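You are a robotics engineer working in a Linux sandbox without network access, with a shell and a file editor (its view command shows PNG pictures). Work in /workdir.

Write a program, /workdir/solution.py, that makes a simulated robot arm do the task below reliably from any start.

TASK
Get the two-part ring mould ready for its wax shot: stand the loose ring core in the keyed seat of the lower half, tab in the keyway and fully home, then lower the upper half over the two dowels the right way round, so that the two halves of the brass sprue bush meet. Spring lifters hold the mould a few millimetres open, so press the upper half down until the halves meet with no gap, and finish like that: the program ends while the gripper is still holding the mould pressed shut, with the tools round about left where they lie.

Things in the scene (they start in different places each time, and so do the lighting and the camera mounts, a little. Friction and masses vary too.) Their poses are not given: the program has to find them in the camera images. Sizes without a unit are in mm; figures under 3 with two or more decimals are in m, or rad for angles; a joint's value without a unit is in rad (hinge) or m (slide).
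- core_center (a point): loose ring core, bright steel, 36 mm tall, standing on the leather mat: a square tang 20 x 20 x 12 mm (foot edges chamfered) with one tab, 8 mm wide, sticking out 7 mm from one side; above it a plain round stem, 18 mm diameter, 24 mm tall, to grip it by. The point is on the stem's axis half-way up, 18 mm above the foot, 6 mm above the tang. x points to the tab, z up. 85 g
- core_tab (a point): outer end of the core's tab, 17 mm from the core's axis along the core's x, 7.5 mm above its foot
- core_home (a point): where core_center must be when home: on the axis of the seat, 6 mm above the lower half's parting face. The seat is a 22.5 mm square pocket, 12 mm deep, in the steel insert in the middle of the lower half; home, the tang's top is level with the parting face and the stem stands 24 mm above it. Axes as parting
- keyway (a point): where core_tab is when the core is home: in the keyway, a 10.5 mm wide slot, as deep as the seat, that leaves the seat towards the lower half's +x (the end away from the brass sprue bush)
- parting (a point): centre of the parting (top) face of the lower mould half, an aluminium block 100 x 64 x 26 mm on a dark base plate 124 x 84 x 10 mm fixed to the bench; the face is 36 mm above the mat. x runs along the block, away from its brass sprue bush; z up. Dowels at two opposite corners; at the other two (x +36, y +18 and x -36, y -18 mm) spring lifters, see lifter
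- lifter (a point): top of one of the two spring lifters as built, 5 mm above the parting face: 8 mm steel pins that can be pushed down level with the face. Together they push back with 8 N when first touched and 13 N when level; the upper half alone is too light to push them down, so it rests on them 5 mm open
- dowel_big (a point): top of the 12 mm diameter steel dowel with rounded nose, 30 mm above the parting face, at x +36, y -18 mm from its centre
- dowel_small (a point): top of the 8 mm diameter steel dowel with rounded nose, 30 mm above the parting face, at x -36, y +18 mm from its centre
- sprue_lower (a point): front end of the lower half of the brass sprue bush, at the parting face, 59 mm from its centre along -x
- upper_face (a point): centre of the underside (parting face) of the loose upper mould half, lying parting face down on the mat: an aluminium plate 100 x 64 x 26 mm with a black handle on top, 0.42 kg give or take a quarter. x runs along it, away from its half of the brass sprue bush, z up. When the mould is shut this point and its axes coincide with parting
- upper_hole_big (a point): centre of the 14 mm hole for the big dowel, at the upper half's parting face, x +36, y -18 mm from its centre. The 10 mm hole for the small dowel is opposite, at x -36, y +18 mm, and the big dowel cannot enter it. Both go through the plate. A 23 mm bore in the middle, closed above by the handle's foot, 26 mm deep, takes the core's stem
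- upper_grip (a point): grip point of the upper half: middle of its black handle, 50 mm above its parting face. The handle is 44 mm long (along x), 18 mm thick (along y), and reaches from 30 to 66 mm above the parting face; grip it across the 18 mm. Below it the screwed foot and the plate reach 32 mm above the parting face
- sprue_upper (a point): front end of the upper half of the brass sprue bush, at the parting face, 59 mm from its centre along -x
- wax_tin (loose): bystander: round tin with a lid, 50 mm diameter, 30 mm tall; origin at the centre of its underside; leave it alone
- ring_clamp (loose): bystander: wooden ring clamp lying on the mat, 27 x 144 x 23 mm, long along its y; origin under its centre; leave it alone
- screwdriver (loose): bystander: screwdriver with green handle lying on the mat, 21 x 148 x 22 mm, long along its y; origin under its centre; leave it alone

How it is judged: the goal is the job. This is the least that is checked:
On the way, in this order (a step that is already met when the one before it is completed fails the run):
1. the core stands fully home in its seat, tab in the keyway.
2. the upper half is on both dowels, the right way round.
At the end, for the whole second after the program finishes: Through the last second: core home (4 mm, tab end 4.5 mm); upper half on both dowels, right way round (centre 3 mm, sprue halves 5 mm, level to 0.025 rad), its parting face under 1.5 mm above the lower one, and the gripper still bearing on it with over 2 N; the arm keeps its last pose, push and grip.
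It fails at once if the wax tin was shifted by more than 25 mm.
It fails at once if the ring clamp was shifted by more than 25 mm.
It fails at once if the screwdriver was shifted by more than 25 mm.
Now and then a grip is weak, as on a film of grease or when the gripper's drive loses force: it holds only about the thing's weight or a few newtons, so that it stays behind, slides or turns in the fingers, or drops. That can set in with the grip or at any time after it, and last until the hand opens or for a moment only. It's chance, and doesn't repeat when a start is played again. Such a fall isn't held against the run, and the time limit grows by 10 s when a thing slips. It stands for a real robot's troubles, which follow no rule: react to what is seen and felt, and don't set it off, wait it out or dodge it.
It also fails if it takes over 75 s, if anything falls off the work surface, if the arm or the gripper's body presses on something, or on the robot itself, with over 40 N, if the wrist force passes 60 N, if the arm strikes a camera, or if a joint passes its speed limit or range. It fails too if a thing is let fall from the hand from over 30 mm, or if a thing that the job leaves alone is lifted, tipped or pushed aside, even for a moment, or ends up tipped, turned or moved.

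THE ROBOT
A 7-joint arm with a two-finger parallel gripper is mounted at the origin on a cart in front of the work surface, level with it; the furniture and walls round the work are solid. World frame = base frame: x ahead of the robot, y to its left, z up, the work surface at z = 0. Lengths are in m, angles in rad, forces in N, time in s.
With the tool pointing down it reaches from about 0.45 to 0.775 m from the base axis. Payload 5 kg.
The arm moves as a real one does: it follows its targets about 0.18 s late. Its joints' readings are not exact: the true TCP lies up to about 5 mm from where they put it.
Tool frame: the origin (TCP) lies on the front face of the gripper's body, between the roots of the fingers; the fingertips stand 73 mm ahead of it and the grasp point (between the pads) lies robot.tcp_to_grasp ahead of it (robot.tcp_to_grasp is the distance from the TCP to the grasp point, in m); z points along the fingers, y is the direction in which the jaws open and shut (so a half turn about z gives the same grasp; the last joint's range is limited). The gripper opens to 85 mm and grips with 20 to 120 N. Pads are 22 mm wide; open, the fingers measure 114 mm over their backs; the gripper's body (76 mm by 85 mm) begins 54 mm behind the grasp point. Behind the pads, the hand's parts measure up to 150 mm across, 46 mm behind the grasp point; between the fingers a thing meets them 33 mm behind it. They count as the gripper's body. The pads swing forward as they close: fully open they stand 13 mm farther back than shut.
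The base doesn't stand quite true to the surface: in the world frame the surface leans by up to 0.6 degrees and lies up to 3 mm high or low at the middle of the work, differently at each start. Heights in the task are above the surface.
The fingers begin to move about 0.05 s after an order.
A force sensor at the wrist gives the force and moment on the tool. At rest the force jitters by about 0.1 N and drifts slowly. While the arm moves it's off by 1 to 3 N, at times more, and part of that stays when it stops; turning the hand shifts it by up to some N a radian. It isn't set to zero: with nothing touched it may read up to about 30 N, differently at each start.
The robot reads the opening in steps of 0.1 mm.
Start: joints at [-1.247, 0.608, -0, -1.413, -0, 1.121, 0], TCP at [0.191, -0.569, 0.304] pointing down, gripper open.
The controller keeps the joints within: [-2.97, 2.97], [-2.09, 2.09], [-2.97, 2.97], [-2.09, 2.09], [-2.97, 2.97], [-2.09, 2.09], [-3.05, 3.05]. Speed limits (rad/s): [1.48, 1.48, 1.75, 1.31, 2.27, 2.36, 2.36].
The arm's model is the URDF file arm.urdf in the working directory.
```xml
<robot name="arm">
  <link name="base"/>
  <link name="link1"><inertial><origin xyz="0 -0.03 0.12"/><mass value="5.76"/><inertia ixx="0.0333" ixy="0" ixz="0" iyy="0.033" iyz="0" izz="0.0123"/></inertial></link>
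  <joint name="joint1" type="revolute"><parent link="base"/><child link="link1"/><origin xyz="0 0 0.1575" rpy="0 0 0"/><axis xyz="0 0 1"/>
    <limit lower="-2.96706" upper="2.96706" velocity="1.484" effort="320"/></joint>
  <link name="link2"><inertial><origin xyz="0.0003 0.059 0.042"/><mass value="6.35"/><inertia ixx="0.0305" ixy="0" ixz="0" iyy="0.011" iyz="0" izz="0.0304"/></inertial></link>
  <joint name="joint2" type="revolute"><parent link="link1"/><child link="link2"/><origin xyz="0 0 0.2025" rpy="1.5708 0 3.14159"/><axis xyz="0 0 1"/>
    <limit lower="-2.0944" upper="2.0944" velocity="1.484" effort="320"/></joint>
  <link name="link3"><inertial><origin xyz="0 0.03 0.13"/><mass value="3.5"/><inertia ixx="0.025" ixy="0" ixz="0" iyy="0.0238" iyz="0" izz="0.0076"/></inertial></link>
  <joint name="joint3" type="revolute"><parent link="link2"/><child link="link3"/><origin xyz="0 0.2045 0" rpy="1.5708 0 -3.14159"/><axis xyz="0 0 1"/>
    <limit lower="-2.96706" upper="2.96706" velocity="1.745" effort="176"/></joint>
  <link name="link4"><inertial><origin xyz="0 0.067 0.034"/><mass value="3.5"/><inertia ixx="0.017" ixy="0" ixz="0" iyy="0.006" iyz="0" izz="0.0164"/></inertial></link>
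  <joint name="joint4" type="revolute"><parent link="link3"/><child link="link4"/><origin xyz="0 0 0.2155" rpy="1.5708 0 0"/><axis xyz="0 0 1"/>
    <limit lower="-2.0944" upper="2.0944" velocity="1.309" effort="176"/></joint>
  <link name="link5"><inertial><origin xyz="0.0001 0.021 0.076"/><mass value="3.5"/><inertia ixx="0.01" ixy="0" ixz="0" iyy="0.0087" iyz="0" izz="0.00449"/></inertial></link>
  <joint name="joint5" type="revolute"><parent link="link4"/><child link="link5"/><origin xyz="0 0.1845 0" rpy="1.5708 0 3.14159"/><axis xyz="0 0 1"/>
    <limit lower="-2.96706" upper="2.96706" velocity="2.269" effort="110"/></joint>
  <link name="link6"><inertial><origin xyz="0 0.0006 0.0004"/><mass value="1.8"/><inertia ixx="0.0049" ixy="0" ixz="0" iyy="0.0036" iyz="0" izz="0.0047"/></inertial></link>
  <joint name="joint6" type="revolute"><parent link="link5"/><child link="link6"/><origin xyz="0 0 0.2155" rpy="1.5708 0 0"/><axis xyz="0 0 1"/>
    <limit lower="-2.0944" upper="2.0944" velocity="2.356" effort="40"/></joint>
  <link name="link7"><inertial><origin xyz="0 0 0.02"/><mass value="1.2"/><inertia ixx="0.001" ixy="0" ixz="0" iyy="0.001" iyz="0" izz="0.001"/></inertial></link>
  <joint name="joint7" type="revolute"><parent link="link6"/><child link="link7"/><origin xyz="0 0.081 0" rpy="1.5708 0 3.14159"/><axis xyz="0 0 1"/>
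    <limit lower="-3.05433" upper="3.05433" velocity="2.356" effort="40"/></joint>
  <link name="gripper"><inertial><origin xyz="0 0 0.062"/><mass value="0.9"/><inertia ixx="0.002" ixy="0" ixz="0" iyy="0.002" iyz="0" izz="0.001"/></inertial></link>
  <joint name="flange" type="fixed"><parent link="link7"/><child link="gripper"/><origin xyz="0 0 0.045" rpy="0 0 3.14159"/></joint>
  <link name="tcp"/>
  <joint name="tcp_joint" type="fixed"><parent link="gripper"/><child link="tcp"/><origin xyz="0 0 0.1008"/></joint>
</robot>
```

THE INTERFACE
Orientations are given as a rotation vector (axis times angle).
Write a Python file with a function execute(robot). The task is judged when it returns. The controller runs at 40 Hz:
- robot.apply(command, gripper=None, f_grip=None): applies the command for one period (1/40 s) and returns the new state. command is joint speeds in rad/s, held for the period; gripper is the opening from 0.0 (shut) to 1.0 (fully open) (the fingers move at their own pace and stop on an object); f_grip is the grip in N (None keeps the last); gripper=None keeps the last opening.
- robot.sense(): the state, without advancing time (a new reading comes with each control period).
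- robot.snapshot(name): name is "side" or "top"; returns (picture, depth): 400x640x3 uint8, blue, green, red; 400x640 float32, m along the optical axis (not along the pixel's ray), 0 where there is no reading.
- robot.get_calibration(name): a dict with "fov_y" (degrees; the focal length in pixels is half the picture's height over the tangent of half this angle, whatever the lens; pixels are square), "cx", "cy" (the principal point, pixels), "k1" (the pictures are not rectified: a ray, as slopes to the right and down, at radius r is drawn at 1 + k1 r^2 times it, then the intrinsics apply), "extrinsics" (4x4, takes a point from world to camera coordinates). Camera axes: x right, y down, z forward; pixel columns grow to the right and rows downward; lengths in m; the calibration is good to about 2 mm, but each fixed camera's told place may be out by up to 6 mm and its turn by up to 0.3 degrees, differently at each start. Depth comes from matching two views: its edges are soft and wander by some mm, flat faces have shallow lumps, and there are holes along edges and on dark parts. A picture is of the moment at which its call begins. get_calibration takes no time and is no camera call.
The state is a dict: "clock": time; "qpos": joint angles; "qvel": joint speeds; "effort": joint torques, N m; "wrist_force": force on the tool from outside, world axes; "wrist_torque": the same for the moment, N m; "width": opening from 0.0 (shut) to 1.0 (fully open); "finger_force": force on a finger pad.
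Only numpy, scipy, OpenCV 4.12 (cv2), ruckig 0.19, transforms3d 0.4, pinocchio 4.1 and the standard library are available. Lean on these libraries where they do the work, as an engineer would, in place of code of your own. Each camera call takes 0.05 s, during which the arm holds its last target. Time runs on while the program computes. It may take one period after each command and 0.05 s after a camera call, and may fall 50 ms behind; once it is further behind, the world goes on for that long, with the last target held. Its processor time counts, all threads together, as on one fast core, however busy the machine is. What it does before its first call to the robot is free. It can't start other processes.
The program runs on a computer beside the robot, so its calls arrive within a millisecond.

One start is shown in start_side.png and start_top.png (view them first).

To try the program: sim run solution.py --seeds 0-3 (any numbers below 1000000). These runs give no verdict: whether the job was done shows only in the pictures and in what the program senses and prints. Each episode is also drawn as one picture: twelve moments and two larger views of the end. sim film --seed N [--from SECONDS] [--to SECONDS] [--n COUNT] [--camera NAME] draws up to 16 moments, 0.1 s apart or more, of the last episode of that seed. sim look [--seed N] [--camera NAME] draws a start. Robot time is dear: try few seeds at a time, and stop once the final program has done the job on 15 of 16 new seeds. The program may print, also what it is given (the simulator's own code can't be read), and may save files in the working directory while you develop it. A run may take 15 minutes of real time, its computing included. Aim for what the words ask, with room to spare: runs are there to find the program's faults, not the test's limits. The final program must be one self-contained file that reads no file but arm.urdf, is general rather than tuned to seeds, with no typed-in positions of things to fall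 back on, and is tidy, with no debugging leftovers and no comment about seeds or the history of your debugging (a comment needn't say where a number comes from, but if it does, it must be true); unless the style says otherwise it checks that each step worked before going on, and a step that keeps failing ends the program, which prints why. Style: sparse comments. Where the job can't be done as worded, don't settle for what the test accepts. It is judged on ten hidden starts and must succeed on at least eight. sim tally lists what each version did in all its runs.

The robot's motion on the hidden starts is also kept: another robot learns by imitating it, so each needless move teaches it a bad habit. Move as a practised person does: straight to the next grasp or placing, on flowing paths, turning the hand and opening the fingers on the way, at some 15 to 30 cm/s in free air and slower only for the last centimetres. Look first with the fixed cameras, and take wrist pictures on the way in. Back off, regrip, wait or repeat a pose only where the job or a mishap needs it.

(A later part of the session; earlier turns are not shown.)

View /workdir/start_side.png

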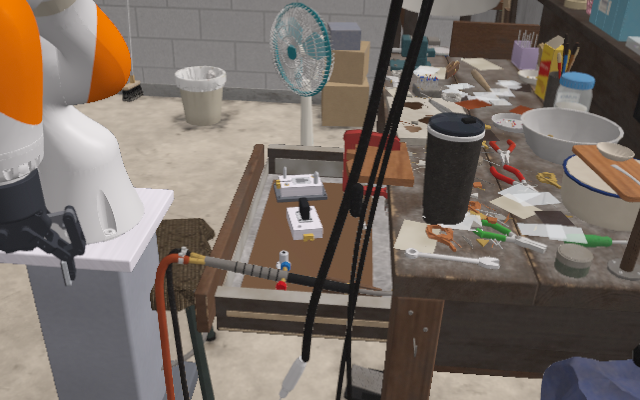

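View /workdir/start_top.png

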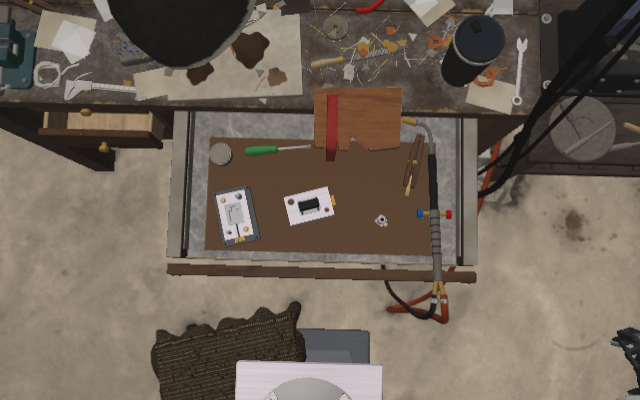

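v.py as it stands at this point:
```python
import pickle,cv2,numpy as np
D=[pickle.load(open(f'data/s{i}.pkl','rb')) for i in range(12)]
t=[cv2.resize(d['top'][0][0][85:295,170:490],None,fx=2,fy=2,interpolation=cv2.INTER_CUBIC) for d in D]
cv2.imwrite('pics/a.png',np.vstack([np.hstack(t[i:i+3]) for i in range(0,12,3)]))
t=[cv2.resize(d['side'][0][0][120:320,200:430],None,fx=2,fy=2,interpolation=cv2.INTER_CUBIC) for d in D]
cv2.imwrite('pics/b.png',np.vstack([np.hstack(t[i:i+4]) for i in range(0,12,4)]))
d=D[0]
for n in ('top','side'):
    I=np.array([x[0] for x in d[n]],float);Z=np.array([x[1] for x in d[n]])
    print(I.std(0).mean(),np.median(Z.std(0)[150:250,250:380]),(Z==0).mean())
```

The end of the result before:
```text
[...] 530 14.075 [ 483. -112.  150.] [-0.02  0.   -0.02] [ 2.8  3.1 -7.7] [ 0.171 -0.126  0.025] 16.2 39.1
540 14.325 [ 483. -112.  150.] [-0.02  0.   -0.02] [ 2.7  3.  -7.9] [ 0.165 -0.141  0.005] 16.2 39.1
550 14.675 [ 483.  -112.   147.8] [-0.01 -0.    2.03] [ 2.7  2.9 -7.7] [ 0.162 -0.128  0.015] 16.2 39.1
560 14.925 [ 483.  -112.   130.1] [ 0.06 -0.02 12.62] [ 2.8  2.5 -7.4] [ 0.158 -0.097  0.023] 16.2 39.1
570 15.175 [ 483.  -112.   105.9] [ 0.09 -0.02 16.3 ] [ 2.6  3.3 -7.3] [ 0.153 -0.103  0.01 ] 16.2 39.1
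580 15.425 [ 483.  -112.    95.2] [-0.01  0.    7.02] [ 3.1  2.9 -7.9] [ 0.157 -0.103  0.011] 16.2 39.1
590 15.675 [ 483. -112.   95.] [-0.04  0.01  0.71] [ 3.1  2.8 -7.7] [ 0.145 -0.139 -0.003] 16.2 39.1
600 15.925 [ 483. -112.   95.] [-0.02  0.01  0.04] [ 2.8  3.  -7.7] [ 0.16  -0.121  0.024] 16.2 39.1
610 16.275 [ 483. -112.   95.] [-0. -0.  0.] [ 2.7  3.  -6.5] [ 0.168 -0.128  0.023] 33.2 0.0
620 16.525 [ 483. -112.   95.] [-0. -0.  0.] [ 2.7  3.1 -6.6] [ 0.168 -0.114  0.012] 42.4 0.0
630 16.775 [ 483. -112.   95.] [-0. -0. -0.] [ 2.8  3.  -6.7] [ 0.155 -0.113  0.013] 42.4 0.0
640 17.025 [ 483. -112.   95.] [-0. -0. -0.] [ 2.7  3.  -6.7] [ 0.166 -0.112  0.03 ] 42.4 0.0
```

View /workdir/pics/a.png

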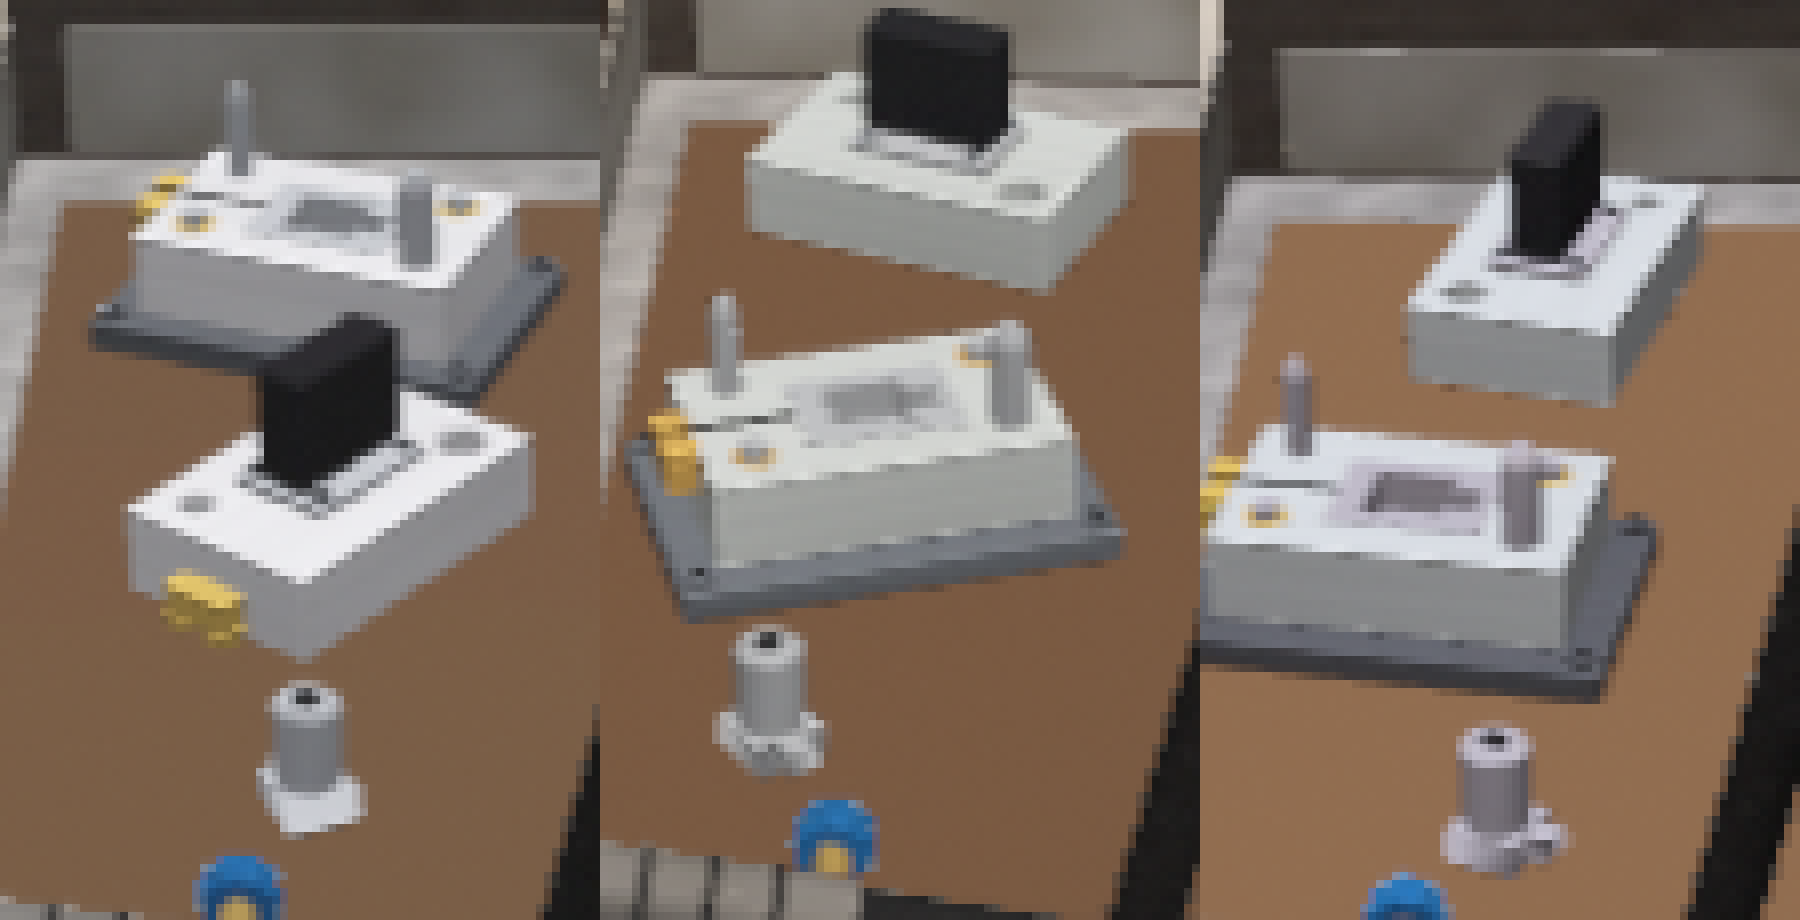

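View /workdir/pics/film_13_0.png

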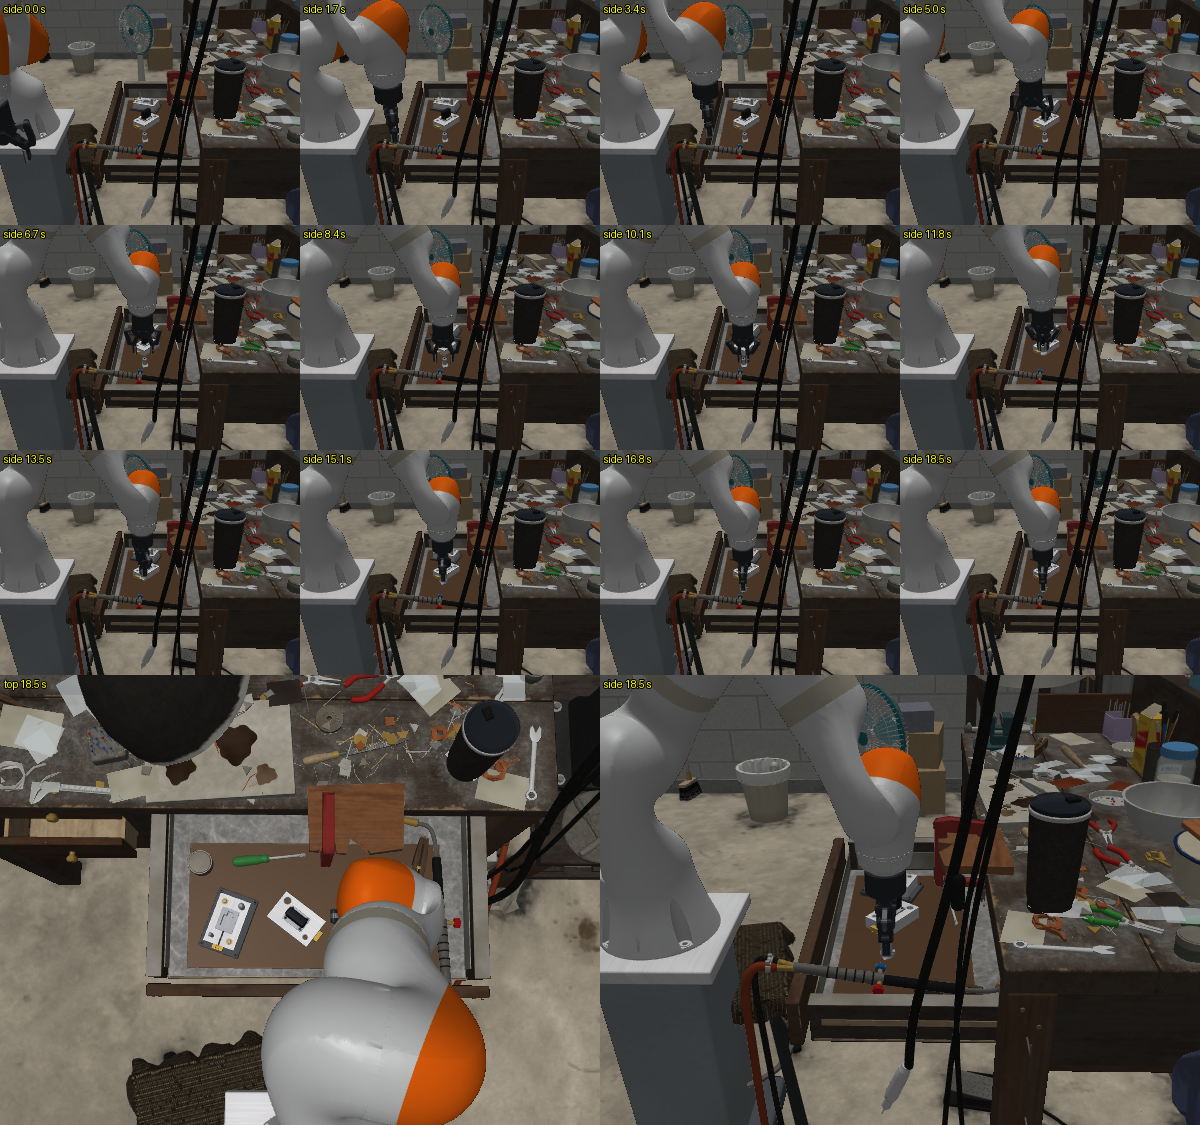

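```bash
cd /workdir; cat > vis.py <<'E'
import cv2
import numpy as np
import pinocchio as pin

cv2.setNumThreads(1)
MM = 1e-3
UP = np.array([0.0, 0.0, 1.0])


def pose(p=(0, 0, 0), turn=(0, 0, 0)):
    T = np.eye(4)
    T[:3, :3] = pin.exp3(np.asarray(turn, float))
    T[:3, 3] = p
    return T


def moved(T, points):
    return np.asarray(points) @ T[:3, :3].T + T[:3, 3]


def yaw_of(T):
    return np.arctan2(T[1, 0], T[0, 0])


def wrap(angle):
    return (angle + np.pi) % (2 * np.pi) - np.pi


# ---------------------------------------------------------------- shapes (mm)

def rect(x0, x1, y0, y1):
    return np.array([[x0, y0], [x1, y0], [x1, y1], [x0, y1]], float)


def disc(r, x=0, y=0, n=12):
    a = np.arange(n) * 2 * np.pi / n
    r = r / np.sqrt(np.sinc(2 / n))
    return np.c_[x + r * np.cos(a), y + r * np.sin(a)]


class Shape:
    """Convex prisms (layer, material, outline, z0, z1[, top outline]); higher layers hide lower ones."""

    def __init__(self, mark_height, prisms):
        self.mark = UP * mark_height * MM
        points, self.faces, self.materials, normals, centres, layers = [], [], [], [], [], []
        for layer, material, outline, z0, z1, *top in prisms:
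            n, first = len(outline), len(points)
            v = np.r_[np.c_[outline, [z0] * n], np.c_[top[0] if top else outline, [z1] * n]] * MM
            points.extend(v)
            faces = [np.arange(n, 2 * n)]
            if z1 > z0:
                faces += [np.arange(n)[::-1]]
                faces += [np.array([i, (i + 1) % n, (i + 1) % n + n, i + n]) for i in range(n)]
            for f in faces:
                normal = np.cross(v[f[1]] - v[f[0]], v[f[2]] - v[f[1]])
                normals.append(normal / np.linalg.norm(normal))
                centres.append(v.mean(0))
                layers.append(layer)
                self.faces.append(f + first)
                self.materials.append(material)
        self.points, self.normals, self.centres, self.layers = map(np.array, (points, normals, centres, layers))
        self.offsets = np.array([n @ self.points[f[0]] for n, f in zip(self.normals, self.faces)])

    def facing(self, eye):
        order = np.lexsort((-np.linalg.norm((self.centres - eye)[:, :2], axis=1), self.layers * np.sign(eye[2])))
        return order[(self.normals @ eye > self.offsets)[order]]


SHAPES = {
    "core": Shape(18, [
        (0, "tang", rect(-7.5, 7.5, -7.5, 7.5), 0, 3, rect(-10, 10, -10, 10)),
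        (1, "tang", rect(-10, 10, -10, 10), 3, 12),
        (1, "tang", rect(10, 17, -4, 4), 3, 12),
        (2, "stem", disc(9), 12, 36),
        (3, "dot", disc(3.6), 36, 36)]),
    "lower": Shape(0, [
        (0, "base", rect(-62, 62, -42, 42), -36, -26),
        (1, "block", rect(-50, 50, -32, 32), -26, 0),
        (1, "bush", rect(-59, -50, -11, 11), -9, 0),
        (2, "insert", rect(-20, 24, -17, 17), 0, 0),
        (2, "runner", rect(-50, -20, -1.5, 1.5), 0, 0),
        (2, "bush", disc(6.5, 36, 18), 0, 0),
        (2, "bush", disc(6.5, -36, -18), 0, 0),
        (3, "seat", rect(-11.25, 11.25, -11.25, 11.25), 0, 0),
        (3, "seat", rect(11.25, 18.5, -5.25, 5.25), 0, 0),
        (4, "pin", disc(4, 36, 18, 8), 0, 5),
        (4, "pin", disc(4, -36, -18, 8), 0, 5),
        (4, "dowel", disc(6, 36, -18, 8), 0, 27),
        (4, "dowel", disc(4, -36, 18, 8), 0, 28)]),
    "upper": Shape(24, [
        (0, "plate", rect(-50, 50, -32, 32), 0, 26),
        (0, "brass", rect(-59, -50, -11, 11), 0, 9),
        (1, "hole", disc(7, 36, -18), 26, 26),
        (1, "hole", disc(5, -36, 18), 26, 26),
        (2, "foot", rect(-25, 25, -15, 15), 26, 30),
        (3, "handle", rect(-22, 22, -9, 9), 30, 66)]),
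}


# ---------------------------------------------------------------- vision

class Camera:
    def __init__(self, calibration):
        self.f = 200 / np.tan(np.radians(calibration["fov_y"]) / 2)
        self.centre = np.array([calibration["cx"], calibration["cy"]])
        self.k1 = calibration["k1"]
        self.told = np.array(calibration["extrinsics"])
        self.view = self.told

    @property
    def eye(self):
        return -self.view[:3, 3] @ self.view[:3, :3]

    def project(self, points, view=None):
        p = moved(self.view if view is None else view, points)
        s = p[..., :2] / p[..., 2:]
        return self.centre + self.f * s * (1 + self.k1 * (s * s).sum(-1, keepdims=True))

    def rays(self, pixels):
        s = drawn = (np.asarray(pixels) - self.centre) / self.f
        for _ in range(2):
            s = drawn / (1 + self.k1 * (s[..., :1] ** 2 + s[..., 1:] ** 2))
        return s @ self.view[:2, :3] + self.view[2, :3]

    def at_height(self, pixels, z):
        ray = self.rays(pixels)
        return self.eye + ray * (z - self.eye[2]) / ray[..., 2:]


class Match:
    """Compares a drawing of a shape with a patch of a picture; the materials' colours are solved for."""
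    FINE = 4

    def __init__(self, camera, picture, shape, T, others=(), backdrop=None, margin=5, window=None):
        self.camera, self.shape, self.others = camera, shape, list(others)
        px = camera.project(moved(T, shape.points if window is None else window))
        self.corner = np.clip(px.min(0) - margin, 0, (630, 390)).astype(int)
        self.size = np.clip(px.max(0) + margin + 2, self.corner + 8, (640, 400)).astype(int) - self.corner
        (u, v), (w, h) = self.corner, self.size
        self.patch = picture[v:v + h, u:u + w].astype(np.float32)
        self.backdrop = None if backdrop is None else backdrop[v:v + h, u:u + w].astype(np.float32)
        self.materials = sorted({m for s, _ in [(shape, T), *others] for m in s.materials})
        rows, cols = np.ogrid[:h * self.FINE, :w * self.FINE]
        self.pixel = (rows // self.FINE * w + cols // self.FINE).ravel()

    def labels(self, T):
        eye = self.camera.eye
        image = np.zeros(self.size[::-1] * self.FINE, np.uint8)
        drawn, count = [], 0
        for shape, at in sorted([(self.shape, T), *self.others], key=lambda s: -np.hypot(*(s[1][:2, 3] - eye[:2]))):
            px = (self.camera.project(moved(at, shape.points)) - self.corner + 0.5) * self.FINE - 0.5
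            px = np.rint(px * 16).astype(np.int32)
            faces = shape.facing((eye - at[:3, 3]) @ at[:3, :3])
            for i in faces:
                count += 1
                cv2.fillConvexPoly(image, px[shape.faces[i]], count, cv2.LINE_8, 4)
            drawn.append((shape, at, faces))
        return image, drawn

    def colours(self, T, weight=None):
        image, drawn = self.labels(T)
        shading = np.zeros((1 + sum(len(d[2]) for d in drawn), len(self.materials) + 1, 3), np.float32)
        shading[0, -1, 0] = self.backdrop is None
        normals = np.vstack([s.normals[f] @ at[:3, :3].T for s, at, f in drawn])
        material = [self.materials.index(s.materials[i]) for s, _, f in drawn for i in f]
        n = len(shading)
        shading[np.arange(1, n), material] = np.c_[np.ones(n - 1), 1 - normals[:, 2], normals @ self.camera.view[0, :3]]
        shading = shading.reshape(n, -1)
        w, h = self.size
        cover = np.bincount(self.pixel * n + image.ravel(), minlength=w * h * n).astype(np.float32)
        cover = cover.reshape(h, w, n) / self.FINE ** 2
        A = soften((cover.reshape(-1, n) @ shading).reshape(h, w, -1), LENS_BLUR).reshape(w * h, -1)
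        b = self.patch
        if self.backdrop is not None:
            b = b - soften(cover[..., 0], LENS_BLUR)[..., None] * self.backdrop
        At = A.T if weight is None else A.T * weight.ravel()
        ridge = np.diag(np.tile([1e-3, 0.3, 0.3], len(self.materials) + 1))
        table = np.zeros((256, 4), np.float32)
        table[:n, :3] = shading @ np.linalg.solve(At @ A + ridge, At @ b.reshape(-1, 3))
        table[0, 3] = 255
        return np.clip(table + 0.5, 0, 255).astype(np.uint8).view(np.int32)

    def error(self, T, colours, blur=0):
        fine = cv2.LUT(self.labels(T)[0], colours)
        fine = fine.view(np.uint8).reshape(*fine.shape, 4)
        image = soften(cv2.resize(fine, self.size, interpolation=cv2.INTER_AREA).astype(np.float32), LENS_BLUR)
        error = image[..., :3] - self.patch
        if self.backdrop is not None:
            error += image[..., 3:] / 255 * self.backdrop
        return soften(error, blur) if blur else error

    def cost(self, T):
        return -np.log(inlier_weight(self.error(T, self.colours(T)))).mean()


LENS_BLUR = 0.55


def soften(image, sigma):
    return cv2.GaussianBlur(image, (2 * int(2 * sigma) + 1,) * 2, sigma)


def inlier_weight(error):
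    return 1 / (1 + np.einsum("ijk,ijk->ij", error, error) / 30 ** 2)


def nudged(T, pivot, twist):
    c = moved(T, pivot)
    return pose(c + twist[:3], twist[3:]) @ pose(-c) @ T


def refine(matches, T, twists, blurs=(1.5, 0.6)):
    """Gauss-Newton fit of a pose along the given small twists."""
    pivot = matches[0].shape.mark
    weights = [None] * len(matches)
    for blur in blurs:
        tables = [m.colours(T, w) for m, w in zip(matches, weights)]

        def errors(at):
            return [m.error(at, c, blur) for m, c in zip(matches, tables)]

        def flat(images):
            return np.concatenate([i.ravel() for i in images])

        J = np.array([flat(errors(nudged(T, pivot, t))) - flat(errors(nudged(T, pivot, -t))) for t in twists]) / 2
        for _ in range(3):
            e = errors(T)
            weights = [inlier_weight(i) for i in e]
            Jw = J * np.repeat(flat(weights), 3)
            step = -np.linalg.solve(Jw @ J.T + 10 * np.eye(len(J)), Jw @ flat(e))
            T = nudged(T, pivot, np.clip(step, -3, 3) @ twists)
    return T


def slides(*directions):
    return [np.r_[np.asarray(d) * 0.8 * MM, 0, 0, 0] for d in directions]


def turns(shape, *axes):
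    return [np.r_[0, 0, 0, np.asarray(a) * 0.8 * MM / np.abs(shape.points[:, 0]).max()] for a in axes]


def blobs(mask):
    count, labels, stats, _ = cv2.connectedComponentsWithStats(mask.astype(np.uint8), connectivity=4)
    for i in range(1, count):
        u, v, w, h, area = stats[i]
        if area > 20:
            yield np.argwhere(labels[v:v + h, u:u + w] == i)[:, ::-1] + (u, v)


class Overview:
    """The mat and what stands on it, from above."""

    def __init__(self, camera, picture, depth):
        self.camera, self.picture = camera, picture
        grid = np.mgrid[:400:4, :640:4].transpose(1, 2, 0)[..., ::-1] + 1.5
        rays = cv2.resize(camera.rays(grid).astype(np.float32), (640, 400))
        cloud = rays * depth[..., None] + camera.eye.astype(np.float32)
        blue, green, red = cv2.split(picture.astype(np.float32) + 1)
        self.warmth = (red - blue) / (red + blue)
        level = (depth > 0) & (np.abs(cloud[..., 2]) < 0.02)
        leather = cv2.erode((level & (self.warmth > 0.09) & (red > 1.08 * green)).astype(np.uint8), np.ones((7, 7)))
        mat = max(blobs(leather), key=len, default=None)
        if mat is None:
            raise Failure("the mat is not in view")
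        self.region = cv2.fillConvexPoly(np.zeros_like(leather), cv2.convexHull(mat.astype(np.int32)), 1)
        u, v = mat[::7].T
        self.mat_warmth = np.median(self.warmth[v, u])
        self.mat_points = cloud[v, u].astype(float)
        self.plane = np.linalg.lstsq(np.c_[self.mat_points[:, :2], np.ones(len(u))], self.mat_points[:, 2], rcond=None)[0]
        self.height = np.where(depth > 0, cloud @ np.float32([*-self.plane[:2], 1]) - self.plane[2], np.nan)
        self.grey = self.warmth < 0.6 * self.mat_warmth

    def half(self, name):
        shape, top = SHAPES[name], {"lower": 36, "upper": 26}[name] * MM
        raised = (self.height > 0.016) & (self.height < 0.08) & self.grey
        for px in blobs(raised):
            u, v = px.T
            if self.region[v, u].mean() < 0.5 or abs(np.median(self.height[v, u]) - top) > 5 * MM:
                continue
            xy = self.camera.at_height(px, top)[:, :2].astype(np.float32)
            centre, size, angle = cv2.minAreaRect(xy)
            if not (0.085 < max(size) < 0.135 and 0.05 < min(size) < 0.095):
                continue
            yaw = np.radians(angle) + (size[0] < size[1]) * np.pi / 2
            T = pose((*centre, REST[name]), UP * yaw)
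            match = Match(self.camera, self.picture, shape, T, margin=8)
            free = slides(*np.eye(3)[:2]) + turns(shape, UP)
            T = refine([match], T, free, (2.5, 1.2))
            T = min(T, T @ pose(turn=UP * np.pi), key=match.cost)
            return refine([match], T, free, (1, 0.6))

    def core(self):
        shape, found = SHAPES["core"], []
        for px in blobs(self.grey):
            u, v = px.T
            if not 60 < len(px) < 220 or np.ptp(px, axis=0).max() > 24 or not self.region[v, u].any():
                continue
            x, y, _ = self.camera.at_height(px.mean(0), 0.015)
            starts = [pose((x, y, 0), UP * a) @ pose((-1.5 * MM, 0, 0)) for a in np.arange(16) * np.pi / 8]
            match = Match(self.camera, self.picture, shape, starts[0], margin=6)
            free = slides(*np.eye(3)[:2]) + turns(shape, UP)
            for T in sorted(starts, key=match.cost)[:3]:
                T = refine([match], T, free, (1, 0.6, 0.6))
                found.append((match.cost(T), T))
        print([(round(c,3),round(yaw_of(T),2)) for c,T in found])
        return min(found, key=lambda f: f[0])[1] if found else None

REST = {"core": 0, "upper": 0, "lower": 36 * MM}
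class Failure(Exception): pass
E
cat > t1.py <<'E'
from vis import *
import pickle,time
np.set_printoptions(precision=2,suppress=True,linewidth=200,legacy='1.25')
rows=[];avg={n:[] for n in SHAPES}
for i in range(12):
    d=pickle.load(open(f'data/s{i}.pkl','rb'));top,side=Camera(d['top_cal']),Camera(d['side_cal'])
    t=time.process_time();o=Overview(top,*d['top'][0]);t1=time.process_time()
    P={'lower':o.half('lower'),'upper':o.half('upper')};t2=time.process_time();P['core']=o.core();t3=time.process_time()
    row=[]
    for n,T in P.items():
        s=SHAPES[n]
        g=np.mgrid[-50:50:.2,-70:70:.2].transpose(1,2,0)[...,::-1]*MM;g=np.dstack([g,np.full(g.shape[:2],dict(lower=0,upper=.029,core=.012)[n])])
        avg[n].append(cv2.remap(o.picture,top.project(moved(T,g)).astype('f4'),None,cv2.INTER_CUBIC))
        if n=='lower': sh=np.zeros(3)
        oth=[(SHAPES[k],pose(sh)@P[k]) for k in P if k!=n]
        T0=pose(sh)@T
        m=Match(side,d['side'][0][0],s,T0,oth,margin=8 if n=='lower' else 4)
        T2=refine([m],T0,slides(*side.view[:2,:3])+turns(s,UP),(3,2,1,.6,.6) if n=='lower' else (1,.6,.6))
        if n=='lower': sh=T2[:3,3]-T[:3,3]
        mt=Match(top,o.picture,s,T)
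        print(i,n,T[:3,3]*1e3,round(np.degrees(yaw_of(T)),1),'side',side.view[:2,:3]@(T2-T)[:3,3]*1e3,round(np.degrees(wrap(yaw_of(T2)-yaw_of(T))),2),round(mt.cost(T),2),round(m.cost(T2),2))
        for mm,TT in((mt,T),(m,T2)):
            e=mm.error(TT,mm.colours(TT));row.append(np.vstack([cv2.resize(np.clip(x,0,255).astype('u1'),(300,220),interpolation=0) for x in (mm.patch+e,128+2*e)]))
    print('time',np.diff([t,t1,t2,t3,time.process_time()]))
    rows.append(np.hstack(row))
cv2.imwrite('pics/a.png',np.vstack([rows[i] for i in (0,3,7)]))
cv2.imwrite('pics/b.png',np.hstack([np.mean(a,0) for a in avg.values()]).astype('u1'))
E
OPENBLAS_NUM_THREADS=1 python3 t1.py
python3 - <<'E'
import pickle,numpy as np
log,_=pickle.load(open('/workdir/data/p1.pkl','rb'))
for j in (0,1,3,6):
  u=np.array([l[1][j] for l in log[:100]]);y=np.array([l[3]['qpos'][j] for l in log[:100]])
  from scipy.optimize import least_squares
  from scipy.signal import lsim
  t=np.arange(100)/40
  r=least_squares(lambda p:lsim(([1],[p[2]*1e-4,p[1]*1e-2,p[0],1]),u-u[0],t)[1]-(y-y[0]),[.18,1,1],bounds=([0,0,.01],[1,5,9]));print(r.x,np.abs(r.fun).max(),-1/np.roots([r.x[2]*1e-4,r.x[1]*1e-2,r.x[0],1]))
E
```

View /workdir/pics/a.png

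View /workdir/pics/b.png

```text
[(0.093, 2.02), (0.092, 2.02), (0.09, 2.02), (0.239, -1.54), (0.244, -1.89), (0.244, -1.27)]
0 lower [485.43 158.97  36.  ] -19.7 side [-4.98 -6.2 ] 2.6 0.11 0.79
0 upper [491.67  22.05   0.  ] 52.4 side [-6.   -5.08] 0.41 0.1 0.26
0 core [ 491.09 -110.51    0.  ] 115.7 side [-5.2 -5.5] -5.23 0.08 0.24
time [0.02 0.05 0.06 0.22]
[(0.274, -1.29), (0.273, -1.4), (0.277, -1.96), (0.104, -0.81), (0.086, -1.05), (0.147, 3.13)]
1 lower [463.87  12.03  36.  ] 18.0 side [6.66 4.68] -0.85 0.18 0.57
1 upper [471.78 185.61   0.  ] -20.9 side [7.76 3.72] 0.65 0.13 0.63
1 core [ 447.64 -106.19    0.  ] -60.1 side [6.06 5.  ] 10.4 0.09 0.34
time [0.01 0.06 0.05 0.18]
[(0.272, -1.43), (0.274, -1.22), (0.273, -1.43), (0.09, -0.37), (0.182, -2.32), (0.178, -2.77)]
[0.17635576 0.94289336 1.97179038] 4.257354020473613e-05 [0.03625812+0.02417088j 0.03625812-0.02417088j 0.10383952-0.j        ]
[0.17636622 0.93312496 1.89816594] 8.854186285087162e-06 [0.0359812 +0.0228791j 0.0359812 -0.0228791j 0.10440383-0.j       ]
[0.17636658 0.92909741 1.71042527] 0.00010108603670194727 [0.03751296+0.01675038j 0.03751296-0.01675038j 0.10134065-0.j        ]
[0.17636102 0.91244824 1.61451581] 8.729701497278697e-05 [0.0366895 +0.01488776j 0.0366895 -0.01488776j 0.10298202-0.j        ]
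Traceback (most recent call last):
  File "/workdir/t1.py", line 13, in <module>
    avg[n].append(cv2.remap(o.picture,top.project(moved(T,g)).astype('f4'),None,cv2.INTER_CUBIC))
                                                  ~~~~~^^^^^
  File "/workdir/vis.py", line 18, in moved
    return np.asarray(points) @ T[:3, :3].T + T[:3, 3]
                                ~^^^^^^^^
TypeError: 'NoneType' object is not subscriptable
```

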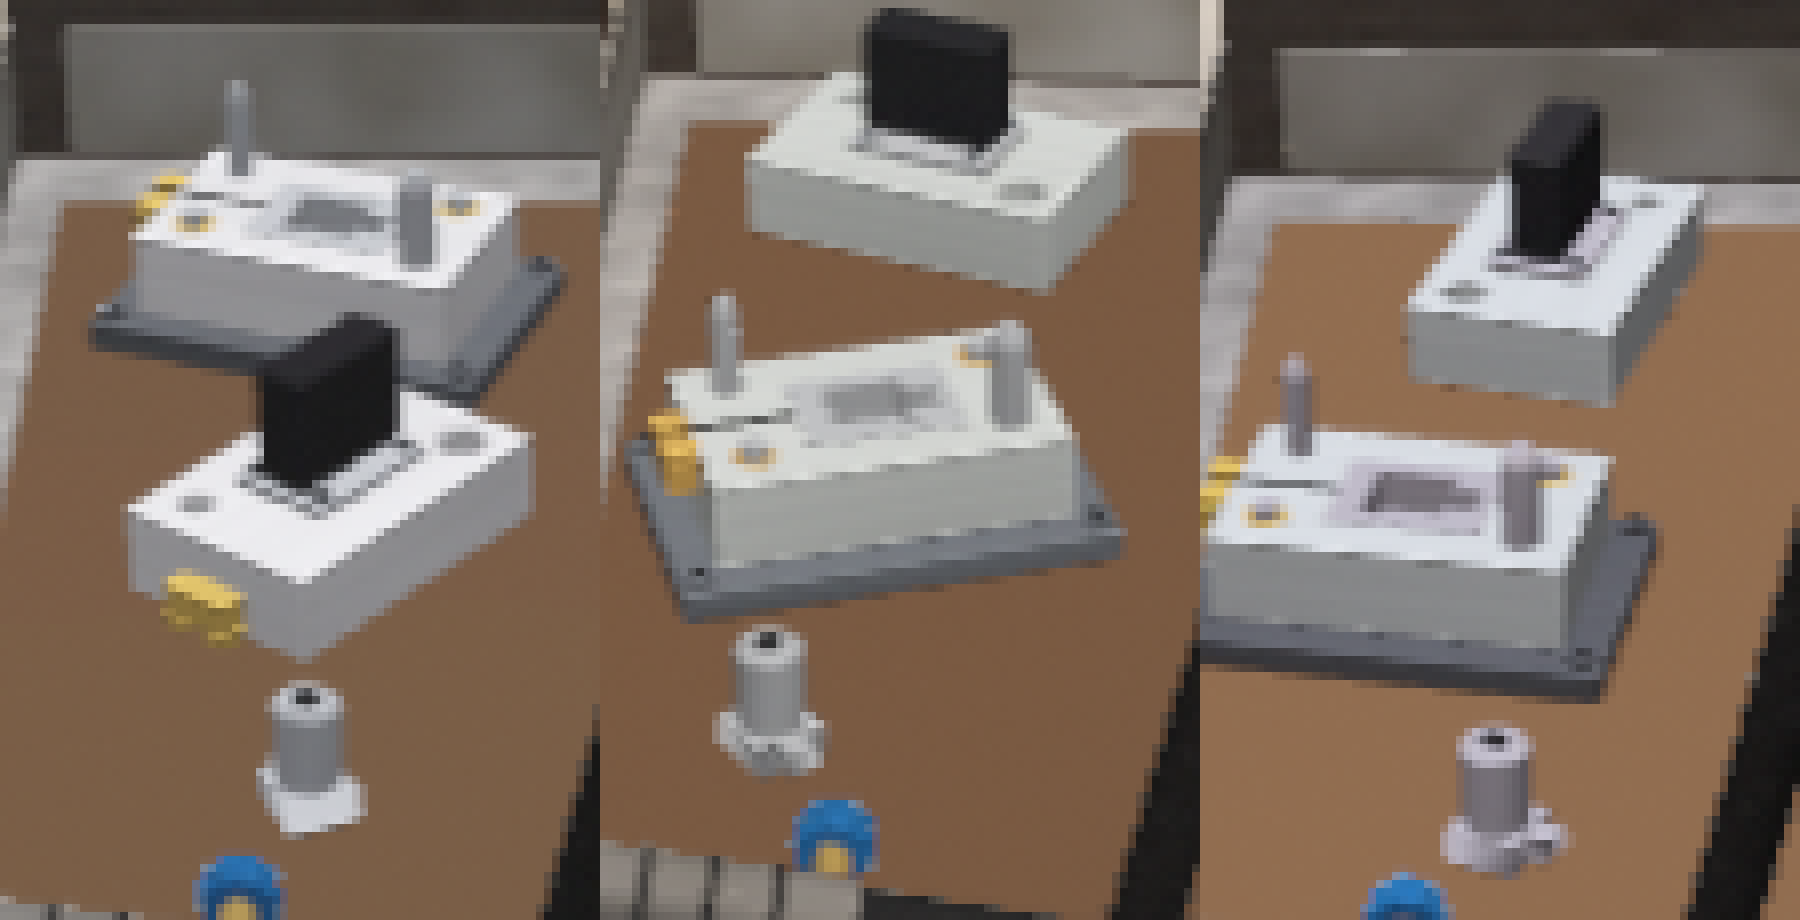

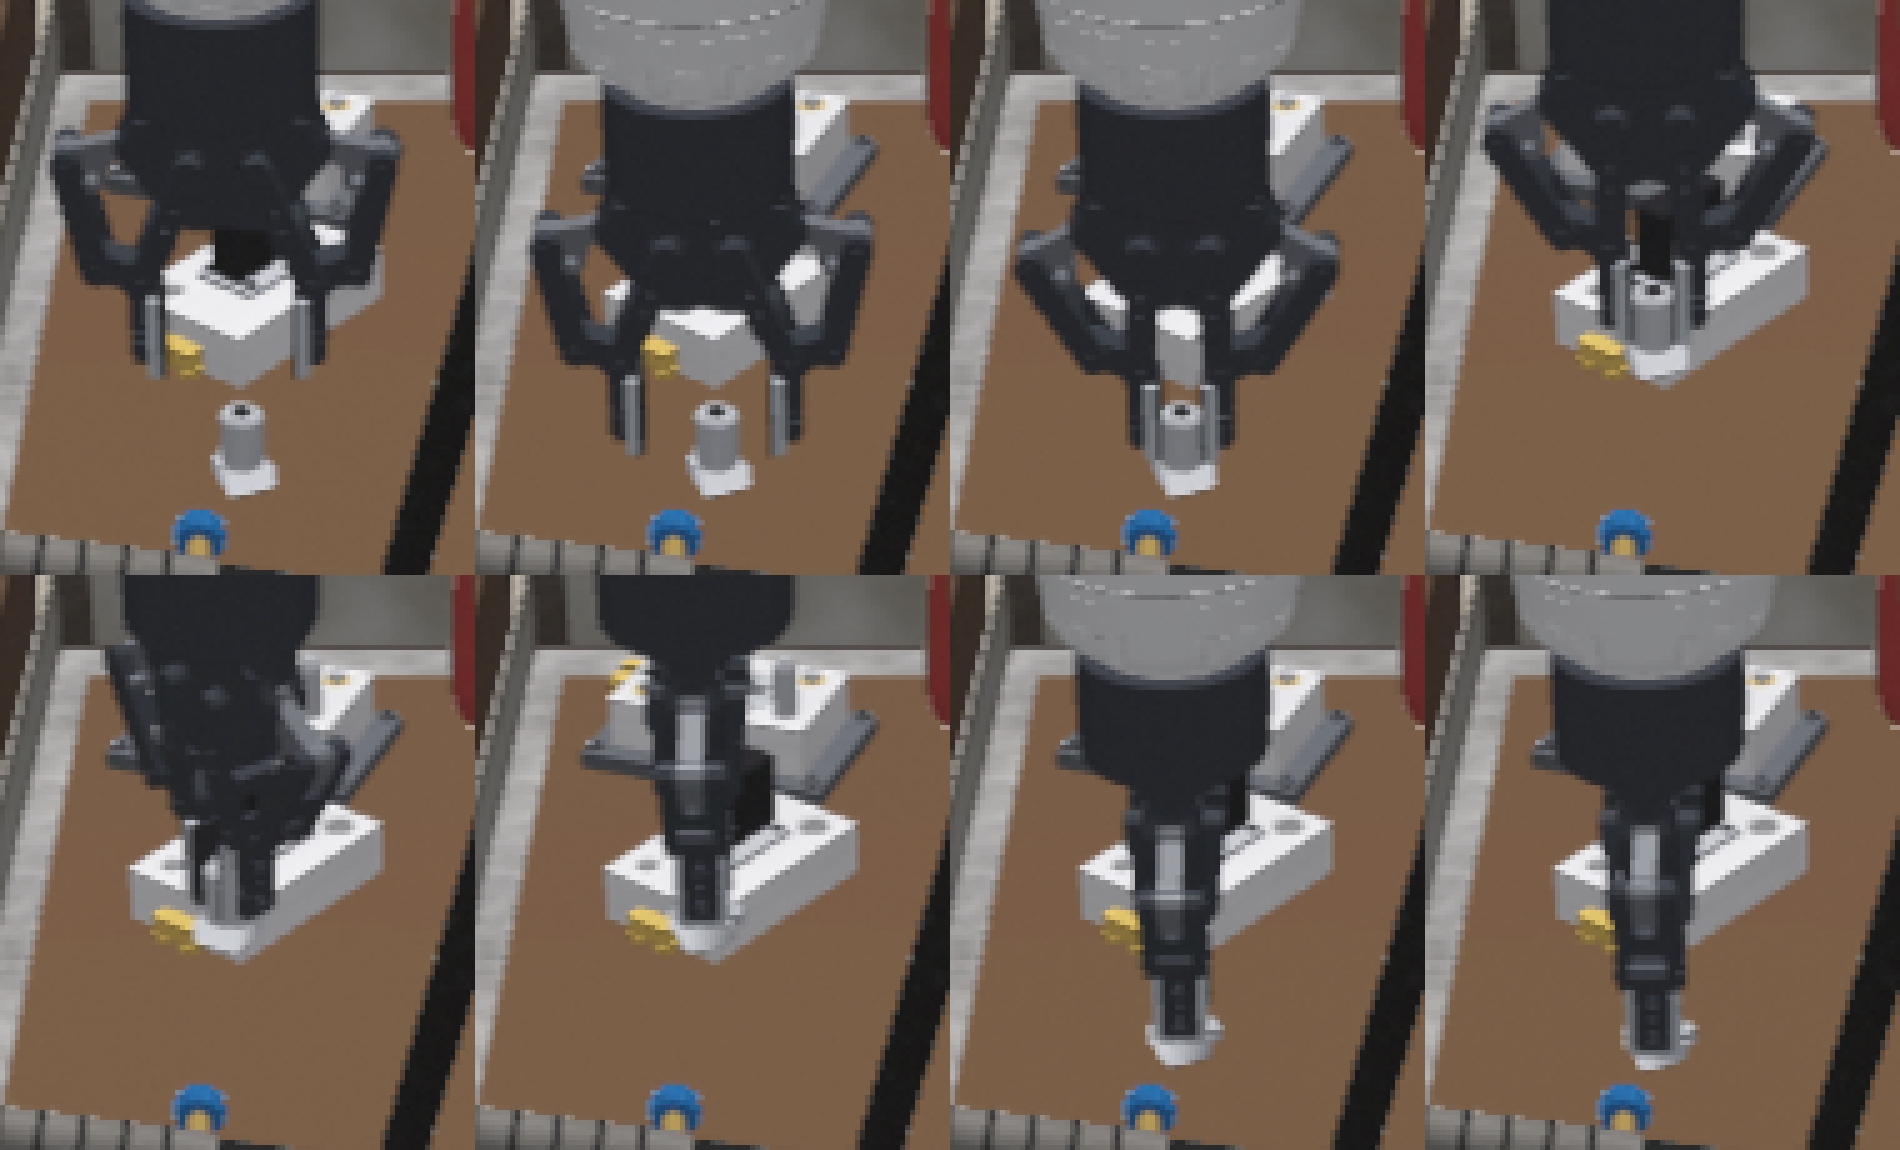

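```bash
cd /workdir; python3 - <<'E'
s=open('vis.py').read()
s=s.replace(" or abs(np.median(self.height[v, u]) - top) > 5 * MM:",":")
s=s.replace("""            yaw = np.radians(angle)""","""            light = self.picture[v, u, 1]
            middle = np.linalg.norm(xy - centre, axis=1) < 0.01
            if (np.percentile(light[middle], 25) < 0.45 * np.percentile(light, 75)) != (name == "upper"):
                continue
            yaw = np.radians(angle)""")
s=s.replace("""            x, y, _ = self.camera.at_height(px.mean(0), 0.015)""","""            if np.median(self.warmth[v, u]) < -0.15:
                continue
            x, y, _ = self.camera.at_height(px.mean(0), 0.015)""")
open('vis.py','w').write(s)
E
rm pics/[ab].png; OPENBLAS_NUM_THREADS=1 python3 t1.py
```

View /workdir/pics/a.png

View /workdir/pics/b.png

```text
[(0.093, 2.02), (0.092, 2.02), (0.09, 2.02)]
0 lower [485.43 158.97  36.  ] -19.7 side [-4.98 -6.2 ] 2.6 0.11 0.79
0 upper [491.67  22.05   0.  ] 52.4 side [-6.   -5.08] 0.41 0.1 0.26
0 core [ 491.09 -110.51    0.  ] 115.7 side [-5.2 -5.5] -5.23 0.08 0.24
time [0.02 0.04 0.02 0.23]
[(0.104, -0.81), (0.086, -1.05), (0.147, 3.13)]
1 lower [463.87  12.03  36.  ] 18.0 side [6.66 4.68] -0.85 0.18 0.57
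1 upper [471.78 185.61   0.  ] -20.9 side [7.76 3.72] 0.65 0.13 0.63
1 core [ 447.64 -106.19    0.  ] -60.1 side [6.06 5.  ] 10.4 0.09 0.34
time [0.01 0.06 0.03 0.17]
[(0.09, -0.37), (0.182, -2.32), (0.178, -2.77)]
Traceback (most recent call last):
  File "/workdir/t1.py", line 13, in <module>
    avg[n].append(cv2.remap(o.picture,top.project(moved(T,g)).astype('f4'),None,cv2.INTER_CUBIC))
                                                  ~~~~~^^^^^
  File "/workdir/vis.py", line 18, in moved
    return np.asarray(points) @ T[:3, :3].T + T[:3, 3]
                                ~^^^^^^^^
TypeError: 'NoneType' object is not subscriptable
```

```text
The path /workdir/pics/a.png does not exist. Please provide a valid path.
```

```text
The path /workdir/pics/b.png does not exist. Please provide a valid path.
```

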